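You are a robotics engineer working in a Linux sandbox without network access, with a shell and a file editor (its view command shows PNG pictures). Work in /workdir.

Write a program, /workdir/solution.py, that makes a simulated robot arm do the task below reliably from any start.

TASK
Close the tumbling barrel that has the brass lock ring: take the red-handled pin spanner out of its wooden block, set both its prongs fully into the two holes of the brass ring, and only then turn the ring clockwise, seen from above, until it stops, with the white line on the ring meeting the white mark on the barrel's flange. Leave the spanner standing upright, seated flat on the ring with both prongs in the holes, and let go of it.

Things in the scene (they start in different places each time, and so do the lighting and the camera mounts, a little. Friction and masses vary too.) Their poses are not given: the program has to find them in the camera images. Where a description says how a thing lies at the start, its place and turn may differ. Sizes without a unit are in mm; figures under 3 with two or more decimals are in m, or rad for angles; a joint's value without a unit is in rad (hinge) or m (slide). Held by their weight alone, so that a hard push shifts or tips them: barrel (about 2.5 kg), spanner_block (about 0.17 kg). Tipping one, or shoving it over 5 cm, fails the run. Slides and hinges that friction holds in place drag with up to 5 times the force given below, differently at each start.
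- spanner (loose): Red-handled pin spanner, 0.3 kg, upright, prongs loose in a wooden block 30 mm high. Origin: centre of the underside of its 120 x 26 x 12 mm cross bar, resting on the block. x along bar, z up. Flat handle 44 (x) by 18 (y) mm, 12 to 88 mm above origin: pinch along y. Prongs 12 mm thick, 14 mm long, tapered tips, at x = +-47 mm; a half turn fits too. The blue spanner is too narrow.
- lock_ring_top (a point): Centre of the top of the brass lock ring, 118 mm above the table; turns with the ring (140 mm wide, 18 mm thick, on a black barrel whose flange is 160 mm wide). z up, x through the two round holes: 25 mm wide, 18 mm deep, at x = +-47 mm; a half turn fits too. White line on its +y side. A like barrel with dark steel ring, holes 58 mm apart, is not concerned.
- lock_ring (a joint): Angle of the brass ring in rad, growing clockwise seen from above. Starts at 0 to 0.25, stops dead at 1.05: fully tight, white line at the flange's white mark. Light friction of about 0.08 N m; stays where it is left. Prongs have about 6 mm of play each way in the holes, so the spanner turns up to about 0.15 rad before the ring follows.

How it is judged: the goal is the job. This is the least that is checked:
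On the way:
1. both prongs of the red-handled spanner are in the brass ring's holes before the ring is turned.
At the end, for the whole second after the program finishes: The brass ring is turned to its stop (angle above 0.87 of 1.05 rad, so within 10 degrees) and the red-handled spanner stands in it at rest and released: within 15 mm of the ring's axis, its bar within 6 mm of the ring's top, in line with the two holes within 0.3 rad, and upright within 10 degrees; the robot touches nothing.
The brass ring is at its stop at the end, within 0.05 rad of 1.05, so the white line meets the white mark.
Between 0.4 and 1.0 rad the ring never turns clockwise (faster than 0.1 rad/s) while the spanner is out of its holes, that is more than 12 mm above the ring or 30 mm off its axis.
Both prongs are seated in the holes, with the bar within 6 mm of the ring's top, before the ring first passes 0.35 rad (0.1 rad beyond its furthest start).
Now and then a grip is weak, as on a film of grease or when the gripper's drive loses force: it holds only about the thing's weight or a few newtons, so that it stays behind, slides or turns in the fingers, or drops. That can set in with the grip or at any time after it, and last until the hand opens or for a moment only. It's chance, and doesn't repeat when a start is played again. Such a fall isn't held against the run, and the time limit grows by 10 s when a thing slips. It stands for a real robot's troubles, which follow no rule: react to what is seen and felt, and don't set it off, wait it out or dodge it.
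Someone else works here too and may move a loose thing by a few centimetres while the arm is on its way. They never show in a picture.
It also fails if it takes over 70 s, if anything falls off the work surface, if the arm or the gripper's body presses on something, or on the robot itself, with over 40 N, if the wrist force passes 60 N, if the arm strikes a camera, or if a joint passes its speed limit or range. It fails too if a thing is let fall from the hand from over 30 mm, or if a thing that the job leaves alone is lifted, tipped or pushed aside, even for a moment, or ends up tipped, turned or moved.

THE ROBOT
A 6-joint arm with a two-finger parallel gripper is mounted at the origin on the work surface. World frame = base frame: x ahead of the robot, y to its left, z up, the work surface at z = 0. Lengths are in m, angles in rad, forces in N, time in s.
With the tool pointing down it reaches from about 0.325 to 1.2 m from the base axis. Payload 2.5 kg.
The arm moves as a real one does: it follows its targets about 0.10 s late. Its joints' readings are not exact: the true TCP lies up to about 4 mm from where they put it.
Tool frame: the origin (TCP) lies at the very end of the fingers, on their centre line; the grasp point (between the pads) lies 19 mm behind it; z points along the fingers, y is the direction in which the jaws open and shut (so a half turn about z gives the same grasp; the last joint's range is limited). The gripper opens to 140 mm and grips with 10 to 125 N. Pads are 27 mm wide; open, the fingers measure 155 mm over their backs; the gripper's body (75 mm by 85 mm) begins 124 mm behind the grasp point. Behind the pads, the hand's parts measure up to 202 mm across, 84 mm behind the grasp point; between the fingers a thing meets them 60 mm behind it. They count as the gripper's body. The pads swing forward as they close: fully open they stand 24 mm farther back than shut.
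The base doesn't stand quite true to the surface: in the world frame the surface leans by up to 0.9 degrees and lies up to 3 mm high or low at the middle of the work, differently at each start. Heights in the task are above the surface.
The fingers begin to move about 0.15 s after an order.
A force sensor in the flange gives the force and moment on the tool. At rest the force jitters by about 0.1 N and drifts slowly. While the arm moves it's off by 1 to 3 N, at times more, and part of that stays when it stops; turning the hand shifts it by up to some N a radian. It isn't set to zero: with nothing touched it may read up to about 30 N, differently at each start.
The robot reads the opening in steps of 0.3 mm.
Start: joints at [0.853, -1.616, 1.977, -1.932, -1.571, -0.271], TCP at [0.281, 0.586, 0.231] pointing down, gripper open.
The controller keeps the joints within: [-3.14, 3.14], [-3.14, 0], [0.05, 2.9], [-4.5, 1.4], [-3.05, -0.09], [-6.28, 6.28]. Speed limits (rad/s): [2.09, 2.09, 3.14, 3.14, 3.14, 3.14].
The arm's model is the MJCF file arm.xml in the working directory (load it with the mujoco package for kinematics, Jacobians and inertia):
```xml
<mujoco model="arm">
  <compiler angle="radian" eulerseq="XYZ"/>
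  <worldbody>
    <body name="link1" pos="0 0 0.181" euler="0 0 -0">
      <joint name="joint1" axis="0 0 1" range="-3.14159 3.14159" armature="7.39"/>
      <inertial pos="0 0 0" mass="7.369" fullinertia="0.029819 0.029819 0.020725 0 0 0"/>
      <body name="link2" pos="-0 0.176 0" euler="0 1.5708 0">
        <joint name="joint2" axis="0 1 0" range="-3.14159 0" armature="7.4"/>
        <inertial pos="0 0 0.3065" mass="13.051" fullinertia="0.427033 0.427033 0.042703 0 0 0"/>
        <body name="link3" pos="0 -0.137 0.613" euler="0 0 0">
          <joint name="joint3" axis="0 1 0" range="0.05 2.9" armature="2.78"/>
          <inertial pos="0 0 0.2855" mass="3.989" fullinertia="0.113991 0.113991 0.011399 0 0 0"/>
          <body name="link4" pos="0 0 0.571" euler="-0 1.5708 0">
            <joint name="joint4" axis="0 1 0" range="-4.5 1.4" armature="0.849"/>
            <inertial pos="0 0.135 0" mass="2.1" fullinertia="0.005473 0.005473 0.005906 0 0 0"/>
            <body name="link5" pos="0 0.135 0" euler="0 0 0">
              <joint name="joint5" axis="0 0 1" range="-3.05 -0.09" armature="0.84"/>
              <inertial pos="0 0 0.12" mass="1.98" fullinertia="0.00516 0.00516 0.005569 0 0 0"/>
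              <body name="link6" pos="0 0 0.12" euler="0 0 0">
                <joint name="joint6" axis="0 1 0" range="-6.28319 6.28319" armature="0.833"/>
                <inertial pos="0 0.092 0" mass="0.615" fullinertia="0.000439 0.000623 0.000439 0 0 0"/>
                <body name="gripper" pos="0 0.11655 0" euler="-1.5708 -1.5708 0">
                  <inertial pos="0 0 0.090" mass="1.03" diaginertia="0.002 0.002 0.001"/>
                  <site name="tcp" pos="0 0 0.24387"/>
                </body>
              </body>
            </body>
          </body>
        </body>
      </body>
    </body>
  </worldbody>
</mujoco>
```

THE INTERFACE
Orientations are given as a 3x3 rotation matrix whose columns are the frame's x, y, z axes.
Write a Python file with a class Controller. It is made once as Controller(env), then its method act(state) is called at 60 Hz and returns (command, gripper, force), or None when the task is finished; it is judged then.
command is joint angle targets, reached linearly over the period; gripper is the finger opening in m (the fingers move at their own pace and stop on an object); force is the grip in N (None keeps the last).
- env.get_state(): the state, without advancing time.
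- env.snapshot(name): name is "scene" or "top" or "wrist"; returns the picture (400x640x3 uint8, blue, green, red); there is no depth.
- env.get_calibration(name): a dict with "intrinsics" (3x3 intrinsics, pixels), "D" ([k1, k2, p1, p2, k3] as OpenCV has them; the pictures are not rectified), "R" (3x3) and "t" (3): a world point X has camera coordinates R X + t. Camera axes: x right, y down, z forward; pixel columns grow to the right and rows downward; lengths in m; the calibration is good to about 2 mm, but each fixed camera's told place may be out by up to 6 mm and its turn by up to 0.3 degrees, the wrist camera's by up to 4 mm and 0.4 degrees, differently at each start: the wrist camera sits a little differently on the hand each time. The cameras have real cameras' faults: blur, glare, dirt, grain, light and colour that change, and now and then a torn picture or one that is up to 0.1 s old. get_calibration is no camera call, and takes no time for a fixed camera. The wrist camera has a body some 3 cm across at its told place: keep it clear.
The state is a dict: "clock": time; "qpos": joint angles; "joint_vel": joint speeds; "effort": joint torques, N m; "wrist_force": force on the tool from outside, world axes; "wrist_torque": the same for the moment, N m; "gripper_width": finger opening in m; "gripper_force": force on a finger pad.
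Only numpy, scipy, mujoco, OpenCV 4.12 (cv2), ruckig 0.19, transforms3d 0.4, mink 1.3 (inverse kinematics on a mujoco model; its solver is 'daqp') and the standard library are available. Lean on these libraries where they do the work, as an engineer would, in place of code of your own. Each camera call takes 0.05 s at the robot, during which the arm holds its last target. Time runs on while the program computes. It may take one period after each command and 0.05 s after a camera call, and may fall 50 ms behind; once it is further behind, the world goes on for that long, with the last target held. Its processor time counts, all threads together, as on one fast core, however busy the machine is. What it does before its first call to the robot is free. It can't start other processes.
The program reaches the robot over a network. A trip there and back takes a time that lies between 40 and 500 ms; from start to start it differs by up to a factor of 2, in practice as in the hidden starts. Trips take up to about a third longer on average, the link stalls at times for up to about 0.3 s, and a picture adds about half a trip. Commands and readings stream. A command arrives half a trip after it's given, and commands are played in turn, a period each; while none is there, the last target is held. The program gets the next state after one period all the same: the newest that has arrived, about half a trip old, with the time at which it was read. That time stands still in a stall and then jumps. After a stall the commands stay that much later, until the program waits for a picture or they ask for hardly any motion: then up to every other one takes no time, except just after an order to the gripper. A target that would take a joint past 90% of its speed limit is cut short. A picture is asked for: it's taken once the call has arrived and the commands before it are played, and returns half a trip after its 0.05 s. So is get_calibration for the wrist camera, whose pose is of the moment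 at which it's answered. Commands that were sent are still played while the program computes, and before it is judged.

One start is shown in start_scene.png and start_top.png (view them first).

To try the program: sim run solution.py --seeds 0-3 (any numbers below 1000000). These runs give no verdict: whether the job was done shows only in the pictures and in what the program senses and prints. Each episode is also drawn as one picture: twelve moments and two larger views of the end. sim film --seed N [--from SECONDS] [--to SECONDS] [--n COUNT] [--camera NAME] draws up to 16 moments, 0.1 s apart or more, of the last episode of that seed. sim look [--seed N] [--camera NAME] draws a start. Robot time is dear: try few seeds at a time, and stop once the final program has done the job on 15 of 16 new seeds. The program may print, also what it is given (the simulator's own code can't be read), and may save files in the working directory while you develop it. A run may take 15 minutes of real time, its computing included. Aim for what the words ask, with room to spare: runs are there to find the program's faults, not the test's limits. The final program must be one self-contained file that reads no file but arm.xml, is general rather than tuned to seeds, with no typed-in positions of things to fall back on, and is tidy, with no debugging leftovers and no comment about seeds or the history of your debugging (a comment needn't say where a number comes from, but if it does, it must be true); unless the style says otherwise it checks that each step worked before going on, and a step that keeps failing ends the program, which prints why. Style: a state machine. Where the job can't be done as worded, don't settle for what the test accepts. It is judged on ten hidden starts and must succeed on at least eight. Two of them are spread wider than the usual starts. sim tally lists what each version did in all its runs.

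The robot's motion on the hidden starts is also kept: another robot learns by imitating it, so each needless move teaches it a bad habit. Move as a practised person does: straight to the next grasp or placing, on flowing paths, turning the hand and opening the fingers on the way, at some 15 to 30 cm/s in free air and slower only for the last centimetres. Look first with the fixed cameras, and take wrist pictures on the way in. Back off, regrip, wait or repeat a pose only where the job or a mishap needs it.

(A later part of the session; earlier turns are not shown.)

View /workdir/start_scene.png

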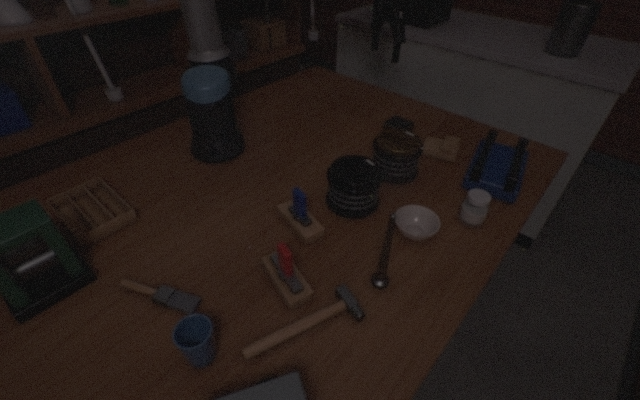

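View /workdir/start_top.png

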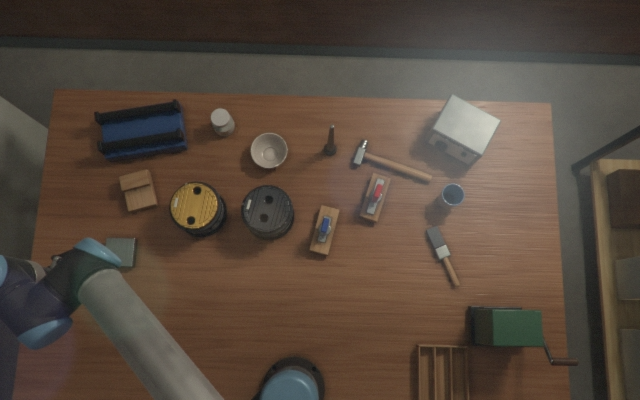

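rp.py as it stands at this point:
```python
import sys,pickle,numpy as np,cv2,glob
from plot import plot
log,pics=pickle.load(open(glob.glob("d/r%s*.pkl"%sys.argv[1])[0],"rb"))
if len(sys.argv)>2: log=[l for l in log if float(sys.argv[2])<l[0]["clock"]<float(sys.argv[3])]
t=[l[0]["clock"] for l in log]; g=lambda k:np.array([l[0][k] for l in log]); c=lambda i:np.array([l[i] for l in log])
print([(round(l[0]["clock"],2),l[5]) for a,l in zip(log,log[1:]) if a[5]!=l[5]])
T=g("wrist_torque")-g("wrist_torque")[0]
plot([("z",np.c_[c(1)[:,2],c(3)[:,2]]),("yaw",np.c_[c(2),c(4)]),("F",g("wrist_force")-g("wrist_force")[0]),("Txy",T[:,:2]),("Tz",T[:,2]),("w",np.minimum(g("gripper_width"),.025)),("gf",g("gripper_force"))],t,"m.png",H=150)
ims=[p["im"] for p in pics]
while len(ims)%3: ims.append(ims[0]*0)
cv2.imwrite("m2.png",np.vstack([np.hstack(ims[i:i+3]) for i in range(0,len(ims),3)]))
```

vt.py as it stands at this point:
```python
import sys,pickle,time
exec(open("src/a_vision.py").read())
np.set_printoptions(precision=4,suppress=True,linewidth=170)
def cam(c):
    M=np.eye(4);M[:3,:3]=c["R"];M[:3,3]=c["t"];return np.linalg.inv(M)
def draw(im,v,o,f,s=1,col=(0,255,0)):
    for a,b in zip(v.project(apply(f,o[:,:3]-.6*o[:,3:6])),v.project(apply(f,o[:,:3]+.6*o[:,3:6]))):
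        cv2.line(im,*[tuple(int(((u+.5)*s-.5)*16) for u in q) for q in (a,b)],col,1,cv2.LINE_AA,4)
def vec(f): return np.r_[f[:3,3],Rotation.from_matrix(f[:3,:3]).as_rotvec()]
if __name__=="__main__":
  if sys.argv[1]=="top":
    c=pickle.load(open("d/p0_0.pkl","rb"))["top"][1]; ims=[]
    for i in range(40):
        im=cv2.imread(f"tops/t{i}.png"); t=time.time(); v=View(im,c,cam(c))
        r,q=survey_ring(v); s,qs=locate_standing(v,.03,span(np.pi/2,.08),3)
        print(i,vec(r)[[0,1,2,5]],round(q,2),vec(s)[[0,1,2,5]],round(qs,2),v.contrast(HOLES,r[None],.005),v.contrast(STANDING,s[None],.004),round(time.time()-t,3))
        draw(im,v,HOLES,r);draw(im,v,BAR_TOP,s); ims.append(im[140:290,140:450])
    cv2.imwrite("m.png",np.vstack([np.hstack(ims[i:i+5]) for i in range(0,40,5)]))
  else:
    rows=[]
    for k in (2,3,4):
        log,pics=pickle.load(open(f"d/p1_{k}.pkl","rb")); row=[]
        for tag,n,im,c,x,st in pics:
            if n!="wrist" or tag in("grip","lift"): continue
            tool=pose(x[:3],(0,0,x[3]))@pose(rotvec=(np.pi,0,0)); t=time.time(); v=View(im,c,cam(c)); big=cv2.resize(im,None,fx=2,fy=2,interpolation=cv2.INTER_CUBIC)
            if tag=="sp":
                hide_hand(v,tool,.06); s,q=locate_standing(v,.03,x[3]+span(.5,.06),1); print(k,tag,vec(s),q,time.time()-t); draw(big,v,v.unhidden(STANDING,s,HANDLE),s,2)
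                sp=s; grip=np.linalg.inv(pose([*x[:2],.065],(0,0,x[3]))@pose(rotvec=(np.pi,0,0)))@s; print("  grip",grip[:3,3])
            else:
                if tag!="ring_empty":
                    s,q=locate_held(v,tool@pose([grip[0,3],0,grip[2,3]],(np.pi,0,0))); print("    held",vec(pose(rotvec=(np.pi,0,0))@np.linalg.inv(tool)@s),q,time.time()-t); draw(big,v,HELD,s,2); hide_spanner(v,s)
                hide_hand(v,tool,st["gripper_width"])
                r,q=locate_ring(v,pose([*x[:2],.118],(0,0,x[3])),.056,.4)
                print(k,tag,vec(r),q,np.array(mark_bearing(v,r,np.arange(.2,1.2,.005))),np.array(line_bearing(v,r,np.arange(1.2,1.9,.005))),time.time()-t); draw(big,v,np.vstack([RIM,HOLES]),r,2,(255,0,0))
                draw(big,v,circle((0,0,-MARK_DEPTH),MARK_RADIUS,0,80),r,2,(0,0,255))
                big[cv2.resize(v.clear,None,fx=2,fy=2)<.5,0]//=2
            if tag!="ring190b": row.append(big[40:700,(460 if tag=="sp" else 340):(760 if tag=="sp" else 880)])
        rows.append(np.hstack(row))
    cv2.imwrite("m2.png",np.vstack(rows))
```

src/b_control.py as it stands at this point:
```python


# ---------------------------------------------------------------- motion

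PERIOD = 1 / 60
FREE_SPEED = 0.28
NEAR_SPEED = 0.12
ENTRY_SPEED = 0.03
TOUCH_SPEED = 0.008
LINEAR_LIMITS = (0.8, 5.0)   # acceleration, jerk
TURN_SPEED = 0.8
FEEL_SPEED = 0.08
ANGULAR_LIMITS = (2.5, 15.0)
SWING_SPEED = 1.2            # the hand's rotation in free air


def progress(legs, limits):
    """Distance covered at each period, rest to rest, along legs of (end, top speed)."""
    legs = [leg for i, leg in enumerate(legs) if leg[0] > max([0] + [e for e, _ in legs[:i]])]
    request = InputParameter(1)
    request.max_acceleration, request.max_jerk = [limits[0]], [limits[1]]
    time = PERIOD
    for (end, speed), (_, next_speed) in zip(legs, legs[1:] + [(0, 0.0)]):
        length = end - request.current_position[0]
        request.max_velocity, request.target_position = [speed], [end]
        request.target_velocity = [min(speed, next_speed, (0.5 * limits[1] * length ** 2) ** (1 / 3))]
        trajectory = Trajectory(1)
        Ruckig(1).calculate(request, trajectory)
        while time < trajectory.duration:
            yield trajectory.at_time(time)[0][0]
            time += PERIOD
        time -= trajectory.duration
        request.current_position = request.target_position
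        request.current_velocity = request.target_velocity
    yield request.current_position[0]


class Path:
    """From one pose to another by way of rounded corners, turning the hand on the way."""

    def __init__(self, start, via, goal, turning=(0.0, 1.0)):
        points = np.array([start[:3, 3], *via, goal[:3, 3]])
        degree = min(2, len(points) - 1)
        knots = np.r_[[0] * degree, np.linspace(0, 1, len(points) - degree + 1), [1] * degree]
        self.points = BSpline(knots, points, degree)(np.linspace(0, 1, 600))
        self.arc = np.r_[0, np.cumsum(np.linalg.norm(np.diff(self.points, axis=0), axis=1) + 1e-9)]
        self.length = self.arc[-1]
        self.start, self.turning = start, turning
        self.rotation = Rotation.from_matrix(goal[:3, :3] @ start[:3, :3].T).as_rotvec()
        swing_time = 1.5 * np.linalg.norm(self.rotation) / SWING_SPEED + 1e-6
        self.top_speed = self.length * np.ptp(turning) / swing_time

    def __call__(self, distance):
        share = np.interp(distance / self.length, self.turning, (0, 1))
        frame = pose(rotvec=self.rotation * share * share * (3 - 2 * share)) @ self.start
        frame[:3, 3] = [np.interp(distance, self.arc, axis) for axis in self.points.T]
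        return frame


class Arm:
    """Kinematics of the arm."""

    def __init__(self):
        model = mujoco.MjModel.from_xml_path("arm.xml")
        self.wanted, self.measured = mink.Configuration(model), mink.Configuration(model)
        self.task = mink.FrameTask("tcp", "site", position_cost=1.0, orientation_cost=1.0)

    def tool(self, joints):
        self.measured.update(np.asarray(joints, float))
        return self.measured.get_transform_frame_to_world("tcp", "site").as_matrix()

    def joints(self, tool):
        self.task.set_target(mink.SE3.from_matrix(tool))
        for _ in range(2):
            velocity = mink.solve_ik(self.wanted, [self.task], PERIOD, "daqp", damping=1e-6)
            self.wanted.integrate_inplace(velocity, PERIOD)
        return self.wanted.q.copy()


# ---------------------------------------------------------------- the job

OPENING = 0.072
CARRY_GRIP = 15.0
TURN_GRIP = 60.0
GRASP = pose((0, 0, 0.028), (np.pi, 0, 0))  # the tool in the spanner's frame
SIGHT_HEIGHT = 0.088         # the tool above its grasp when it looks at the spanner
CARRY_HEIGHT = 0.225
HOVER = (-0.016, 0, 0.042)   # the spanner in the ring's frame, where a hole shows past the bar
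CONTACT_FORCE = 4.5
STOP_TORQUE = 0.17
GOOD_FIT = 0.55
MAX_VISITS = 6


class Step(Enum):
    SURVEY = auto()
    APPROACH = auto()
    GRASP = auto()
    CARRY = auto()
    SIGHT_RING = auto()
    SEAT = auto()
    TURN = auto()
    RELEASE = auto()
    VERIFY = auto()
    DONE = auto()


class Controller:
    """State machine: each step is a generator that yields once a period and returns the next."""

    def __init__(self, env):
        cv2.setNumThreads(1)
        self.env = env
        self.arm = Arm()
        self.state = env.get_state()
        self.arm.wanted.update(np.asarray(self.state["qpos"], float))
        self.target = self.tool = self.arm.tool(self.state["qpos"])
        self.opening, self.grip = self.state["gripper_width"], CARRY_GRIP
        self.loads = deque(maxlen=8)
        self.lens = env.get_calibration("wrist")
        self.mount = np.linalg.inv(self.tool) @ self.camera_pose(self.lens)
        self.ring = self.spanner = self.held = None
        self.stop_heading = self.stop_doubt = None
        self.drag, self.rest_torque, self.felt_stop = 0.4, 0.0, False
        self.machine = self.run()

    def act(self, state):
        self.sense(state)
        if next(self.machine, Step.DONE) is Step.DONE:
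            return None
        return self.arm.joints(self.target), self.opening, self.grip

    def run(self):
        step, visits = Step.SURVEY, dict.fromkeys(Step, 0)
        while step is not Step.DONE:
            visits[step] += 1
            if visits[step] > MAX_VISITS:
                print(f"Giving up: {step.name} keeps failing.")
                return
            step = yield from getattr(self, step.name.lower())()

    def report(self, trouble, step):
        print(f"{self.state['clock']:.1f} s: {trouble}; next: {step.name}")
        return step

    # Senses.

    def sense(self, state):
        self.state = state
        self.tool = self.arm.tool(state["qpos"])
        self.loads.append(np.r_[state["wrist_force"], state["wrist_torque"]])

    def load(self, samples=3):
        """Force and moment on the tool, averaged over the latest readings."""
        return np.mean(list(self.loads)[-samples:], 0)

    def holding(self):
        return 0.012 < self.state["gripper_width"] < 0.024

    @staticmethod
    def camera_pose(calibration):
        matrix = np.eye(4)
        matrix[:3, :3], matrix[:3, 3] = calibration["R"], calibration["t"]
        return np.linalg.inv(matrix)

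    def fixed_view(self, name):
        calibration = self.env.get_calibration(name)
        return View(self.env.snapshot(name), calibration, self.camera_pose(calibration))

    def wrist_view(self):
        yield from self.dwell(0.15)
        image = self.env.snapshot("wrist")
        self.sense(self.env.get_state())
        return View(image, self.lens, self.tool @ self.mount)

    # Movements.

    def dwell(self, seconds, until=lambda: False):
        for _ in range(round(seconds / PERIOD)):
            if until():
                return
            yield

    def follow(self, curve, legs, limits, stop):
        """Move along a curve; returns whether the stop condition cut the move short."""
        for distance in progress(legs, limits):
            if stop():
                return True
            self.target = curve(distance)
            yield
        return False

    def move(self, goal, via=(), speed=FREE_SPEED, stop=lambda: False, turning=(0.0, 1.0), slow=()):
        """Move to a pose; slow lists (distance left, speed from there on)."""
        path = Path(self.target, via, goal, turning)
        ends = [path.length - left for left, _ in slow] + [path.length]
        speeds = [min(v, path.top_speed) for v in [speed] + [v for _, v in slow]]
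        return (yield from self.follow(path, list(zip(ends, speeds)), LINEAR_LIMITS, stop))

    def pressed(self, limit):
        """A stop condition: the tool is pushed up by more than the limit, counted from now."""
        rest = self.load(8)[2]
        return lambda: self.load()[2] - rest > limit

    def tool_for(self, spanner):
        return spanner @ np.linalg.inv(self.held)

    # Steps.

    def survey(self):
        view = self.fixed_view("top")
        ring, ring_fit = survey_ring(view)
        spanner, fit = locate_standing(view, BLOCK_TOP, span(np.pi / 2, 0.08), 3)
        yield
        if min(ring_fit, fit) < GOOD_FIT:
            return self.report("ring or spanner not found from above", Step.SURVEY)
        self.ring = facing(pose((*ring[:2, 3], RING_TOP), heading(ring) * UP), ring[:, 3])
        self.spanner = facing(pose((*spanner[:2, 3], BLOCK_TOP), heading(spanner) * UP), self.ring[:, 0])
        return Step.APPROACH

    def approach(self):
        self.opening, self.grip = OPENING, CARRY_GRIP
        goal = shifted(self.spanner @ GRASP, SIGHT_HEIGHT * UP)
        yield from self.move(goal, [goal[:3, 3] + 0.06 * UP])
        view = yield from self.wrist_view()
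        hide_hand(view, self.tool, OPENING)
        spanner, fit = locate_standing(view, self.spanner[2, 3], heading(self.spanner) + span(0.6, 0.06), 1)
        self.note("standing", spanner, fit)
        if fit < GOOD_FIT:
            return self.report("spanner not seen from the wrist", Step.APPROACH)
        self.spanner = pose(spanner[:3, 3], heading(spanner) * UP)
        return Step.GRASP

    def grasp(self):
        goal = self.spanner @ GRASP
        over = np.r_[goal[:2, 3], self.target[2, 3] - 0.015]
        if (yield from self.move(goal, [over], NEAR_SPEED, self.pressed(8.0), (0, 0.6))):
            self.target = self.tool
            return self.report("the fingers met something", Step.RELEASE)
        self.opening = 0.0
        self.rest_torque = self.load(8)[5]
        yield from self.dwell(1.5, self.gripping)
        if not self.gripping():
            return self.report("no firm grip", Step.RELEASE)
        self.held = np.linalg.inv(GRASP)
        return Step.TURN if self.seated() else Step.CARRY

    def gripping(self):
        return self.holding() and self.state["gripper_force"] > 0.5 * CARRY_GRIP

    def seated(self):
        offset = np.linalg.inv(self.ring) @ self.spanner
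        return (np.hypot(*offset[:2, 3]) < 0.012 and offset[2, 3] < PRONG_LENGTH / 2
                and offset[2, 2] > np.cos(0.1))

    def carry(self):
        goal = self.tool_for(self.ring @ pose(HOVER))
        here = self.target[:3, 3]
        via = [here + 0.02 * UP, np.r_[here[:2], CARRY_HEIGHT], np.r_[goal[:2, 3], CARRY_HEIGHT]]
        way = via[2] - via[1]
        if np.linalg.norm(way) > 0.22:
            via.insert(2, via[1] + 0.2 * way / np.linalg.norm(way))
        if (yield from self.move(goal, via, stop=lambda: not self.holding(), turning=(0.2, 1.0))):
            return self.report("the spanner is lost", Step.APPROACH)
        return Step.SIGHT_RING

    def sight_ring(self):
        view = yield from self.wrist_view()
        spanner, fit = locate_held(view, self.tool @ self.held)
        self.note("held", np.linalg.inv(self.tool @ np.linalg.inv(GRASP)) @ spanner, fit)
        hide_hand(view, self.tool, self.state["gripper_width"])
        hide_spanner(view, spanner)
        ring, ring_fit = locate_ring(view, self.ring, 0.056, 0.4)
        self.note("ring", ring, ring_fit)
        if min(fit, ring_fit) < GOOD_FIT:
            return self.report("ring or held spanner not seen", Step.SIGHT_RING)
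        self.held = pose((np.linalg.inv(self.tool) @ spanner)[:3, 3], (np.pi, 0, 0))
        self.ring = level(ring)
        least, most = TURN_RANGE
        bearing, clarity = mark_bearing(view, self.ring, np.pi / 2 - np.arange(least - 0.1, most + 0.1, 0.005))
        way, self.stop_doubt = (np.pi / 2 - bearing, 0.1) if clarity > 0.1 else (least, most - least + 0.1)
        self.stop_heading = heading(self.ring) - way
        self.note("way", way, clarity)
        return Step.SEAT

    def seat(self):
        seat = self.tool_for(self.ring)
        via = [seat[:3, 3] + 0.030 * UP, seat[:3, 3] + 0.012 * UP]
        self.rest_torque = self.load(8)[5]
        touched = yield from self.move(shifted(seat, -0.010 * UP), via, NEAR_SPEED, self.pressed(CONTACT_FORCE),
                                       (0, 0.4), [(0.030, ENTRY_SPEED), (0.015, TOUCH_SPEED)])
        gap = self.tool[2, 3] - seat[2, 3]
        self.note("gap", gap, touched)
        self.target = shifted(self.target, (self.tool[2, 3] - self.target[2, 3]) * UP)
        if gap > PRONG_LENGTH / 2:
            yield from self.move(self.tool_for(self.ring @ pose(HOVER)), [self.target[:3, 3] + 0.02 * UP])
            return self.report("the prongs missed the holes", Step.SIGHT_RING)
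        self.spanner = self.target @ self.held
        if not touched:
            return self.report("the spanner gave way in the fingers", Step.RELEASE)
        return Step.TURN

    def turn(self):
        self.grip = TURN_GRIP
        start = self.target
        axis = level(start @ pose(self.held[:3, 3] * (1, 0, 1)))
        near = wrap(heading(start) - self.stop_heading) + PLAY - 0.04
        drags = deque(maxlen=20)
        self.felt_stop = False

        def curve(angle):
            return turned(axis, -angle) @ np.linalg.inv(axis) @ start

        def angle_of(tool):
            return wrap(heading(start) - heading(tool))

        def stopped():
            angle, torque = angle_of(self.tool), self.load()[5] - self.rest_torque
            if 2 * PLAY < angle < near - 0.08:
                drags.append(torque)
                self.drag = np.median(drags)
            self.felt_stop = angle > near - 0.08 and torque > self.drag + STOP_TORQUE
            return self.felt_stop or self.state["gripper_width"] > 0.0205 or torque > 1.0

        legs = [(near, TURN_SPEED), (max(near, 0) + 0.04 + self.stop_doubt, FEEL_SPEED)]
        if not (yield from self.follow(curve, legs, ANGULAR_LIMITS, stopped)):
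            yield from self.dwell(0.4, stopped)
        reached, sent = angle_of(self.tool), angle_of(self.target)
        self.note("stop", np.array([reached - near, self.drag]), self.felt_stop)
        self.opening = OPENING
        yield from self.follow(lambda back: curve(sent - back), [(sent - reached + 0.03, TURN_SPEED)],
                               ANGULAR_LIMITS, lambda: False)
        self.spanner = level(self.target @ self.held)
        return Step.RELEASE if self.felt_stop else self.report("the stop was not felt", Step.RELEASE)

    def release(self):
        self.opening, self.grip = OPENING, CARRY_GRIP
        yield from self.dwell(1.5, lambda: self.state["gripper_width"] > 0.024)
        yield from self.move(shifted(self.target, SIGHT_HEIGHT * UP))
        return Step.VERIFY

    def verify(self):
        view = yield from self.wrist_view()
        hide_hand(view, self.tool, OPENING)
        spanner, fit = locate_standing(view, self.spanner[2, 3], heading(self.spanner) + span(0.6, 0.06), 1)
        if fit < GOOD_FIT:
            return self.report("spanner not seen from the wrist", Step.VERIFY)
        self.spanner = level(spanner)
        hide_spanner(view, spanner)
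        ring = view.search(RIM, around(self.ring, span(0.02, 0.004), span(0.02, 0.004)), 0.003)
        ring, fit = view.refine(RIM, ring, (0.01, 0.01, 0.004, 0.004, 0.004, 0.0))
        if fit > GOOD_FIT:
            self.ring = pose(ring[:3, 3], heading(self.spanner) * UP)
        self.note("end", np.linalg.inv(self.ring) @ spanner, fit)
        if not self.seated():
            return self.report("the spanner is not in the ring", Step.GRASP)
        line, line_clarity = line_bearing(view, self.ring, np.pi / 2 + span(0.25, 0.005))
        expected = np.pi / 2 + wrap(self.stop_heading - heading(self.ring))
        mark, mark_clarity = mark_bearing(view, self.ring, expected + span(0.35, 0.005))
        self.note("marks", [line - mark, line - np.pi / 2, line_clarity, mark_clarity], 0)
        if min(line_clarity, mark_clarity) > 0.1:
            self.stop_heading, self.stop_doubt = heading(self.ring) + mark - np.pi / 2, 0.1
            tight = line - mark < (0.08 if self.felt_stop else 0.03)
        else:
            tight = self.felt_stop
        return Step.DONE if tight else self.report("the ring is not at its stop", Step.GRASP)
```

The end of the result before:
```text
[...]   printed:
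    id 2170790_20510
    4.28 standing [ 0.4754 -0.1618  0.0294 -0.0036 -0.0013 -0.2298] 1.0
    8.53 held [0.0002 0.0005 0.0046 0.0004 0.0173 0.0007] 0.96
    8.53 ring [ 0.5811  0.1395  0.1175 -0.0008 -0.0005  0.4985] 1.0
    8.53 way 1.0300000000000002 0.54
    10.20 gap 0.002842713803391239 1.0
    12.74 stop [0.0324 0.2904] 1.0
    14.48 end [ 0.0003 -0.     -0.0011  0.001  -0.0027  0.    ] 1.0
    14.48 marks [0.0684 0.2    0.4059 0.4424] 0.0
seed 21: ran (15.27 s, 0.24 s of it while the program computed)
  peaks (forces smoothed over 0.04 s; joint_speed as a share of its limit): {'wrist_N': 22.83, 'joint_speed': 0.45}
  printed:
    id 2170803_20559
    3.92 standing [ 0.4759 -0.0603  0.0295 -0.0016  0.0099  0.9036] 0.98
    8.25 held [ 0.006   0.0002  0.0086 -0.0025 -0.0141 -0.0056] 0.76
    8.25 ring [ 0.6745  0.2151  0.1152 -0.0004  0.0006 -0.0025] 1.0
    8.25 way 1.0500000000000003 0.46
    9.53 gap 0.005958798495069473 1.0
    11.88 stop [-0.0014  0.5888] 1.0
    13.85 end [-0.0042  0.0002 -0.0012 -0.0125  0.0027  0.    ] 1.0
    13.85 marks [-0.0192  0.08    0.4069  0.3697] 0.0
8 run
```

```bash
cd /workdir; python rp.py 2170776_20453 5 20; cat > ht.py <<'E'
exec(open("vt.py").read().split("if __name__")[0])
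import glob
GR=pose((0,0,.028),(np.pi,0,0)); ims=[]
for f in sorted(glob.glob("d/r*.pkl")):
    log,pics=pickle.load(open(f,"rb"))
    for p in pics:
        if p["step"]!="SIGHT_RING" or p["name"]!="wrist": continue
        v=View(p["im"],p["cal"],p["tool"]@p["mount"]); t=time.time(); s,q=locate_held(v,p["tool"]@p["held"]); t=time.time()-t
        seat=[l for l in log if l[5]=="TURN"]
        print(len(ims),f[3:10],vec(np.linalg.inv(p["tool"]@GR@pose((0,0,-.056)))@s) if 0 else vec(np.linalg.inv(p["tool"]@np.linalg.inv(GR))@s),round(q,2),round(t,3))
        big=cv2.resize(p["im"],None,fx=2,fy=2,interpolation=cv2.INTER_CUBIC); draw(big,v,HELD,s,2); ims.append(big[120:740,480:680])
ims=ims[-27:]
while len(ims)%9: ims.append(ims[0]*0)
cv2.imwrite("m3.png",np.vstack([np.hstack(ims[i:i+9]) for i in range(0,len(ims),9)]))
E
python ht.py
```

View /workdir/m.png

View /workdir/m3.png

```text
[(6.76, 'CARRY'), (7.53, 'APPROACH'), (8.37, 'GRASP'), (10.32, 'CARRY'), (13.27, 'SIGHT_RING'), (13.41, 'SEAT'), (15.8, 'TURN'), (18.91, 'RELEASE'), (19.86, 'VERIFY')]
0 2167546 [-0.0007  0.0042  0.0027 -0.0008  0.0348 -0.0078] 0.78 0.011
1 2167547 [-0.0004  0.0001  0.0006 -0.0035  0.0257 -0.0091] 0.76 0.011
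2 2167547 [-0.     -0.0002  0.0045  0.002   0.018   0.0021] 0.92 0.01
3 2167547 [0.0002 0.001  0.0052 0.003  0.0156 0.0001] 0.88 0.009
4 2167854 [ 0.0004 -0.      0.0034  0.0001  0.0086 -0.0045] 0.88 0.01
5 2167855 [-0.0018  0.0022 -0.0045 -0.0018 -0.0259 -0.0019] 0.94 0.01
6 2167856 [-0.      0.0009  0.003   0.0023  0.0289  0.0018] 0.96 0.011
7 2167856 [ 0.001  -0.0001  0.0071  0.0035  0.0208  0.003 ] 0.84 0.009
8 2170549 [-0.0007 -0.0001  0.0037  0.0016  0.0239  0.0016] 0.94 0.009
9 2170549 [ 0.0002  0.0012  0.0034 -0.0006  0.0122  0.0013] 0.88 0.01
10 2170550 [-0.0001  0.0045 -0.0039  0.0032  0.0286  0.006 ] 0.92 0.011
11 2170550 [ 0.0005  0.001   0.0055 -0.002   0.0172 -0.    ] 0.86 0.01
12 2170761 [ 0.0009  0.0002  0.0051  0.0019  0.0054 -0.0014] 0.92 0.009
13 2170776 [-0.0005  0.0032  0.0035  0.005   0.0121 -0.0037] 0.9 0.009
14 2170790 [0.0002 0.0005 0.0046 0.0004 0.0173 0.0007] 0.96 0.009
15 2170803 [ 0.006   0.0002  0.0086 -0.0025 -0.0141 -0.0056] 0.76 0.009
```

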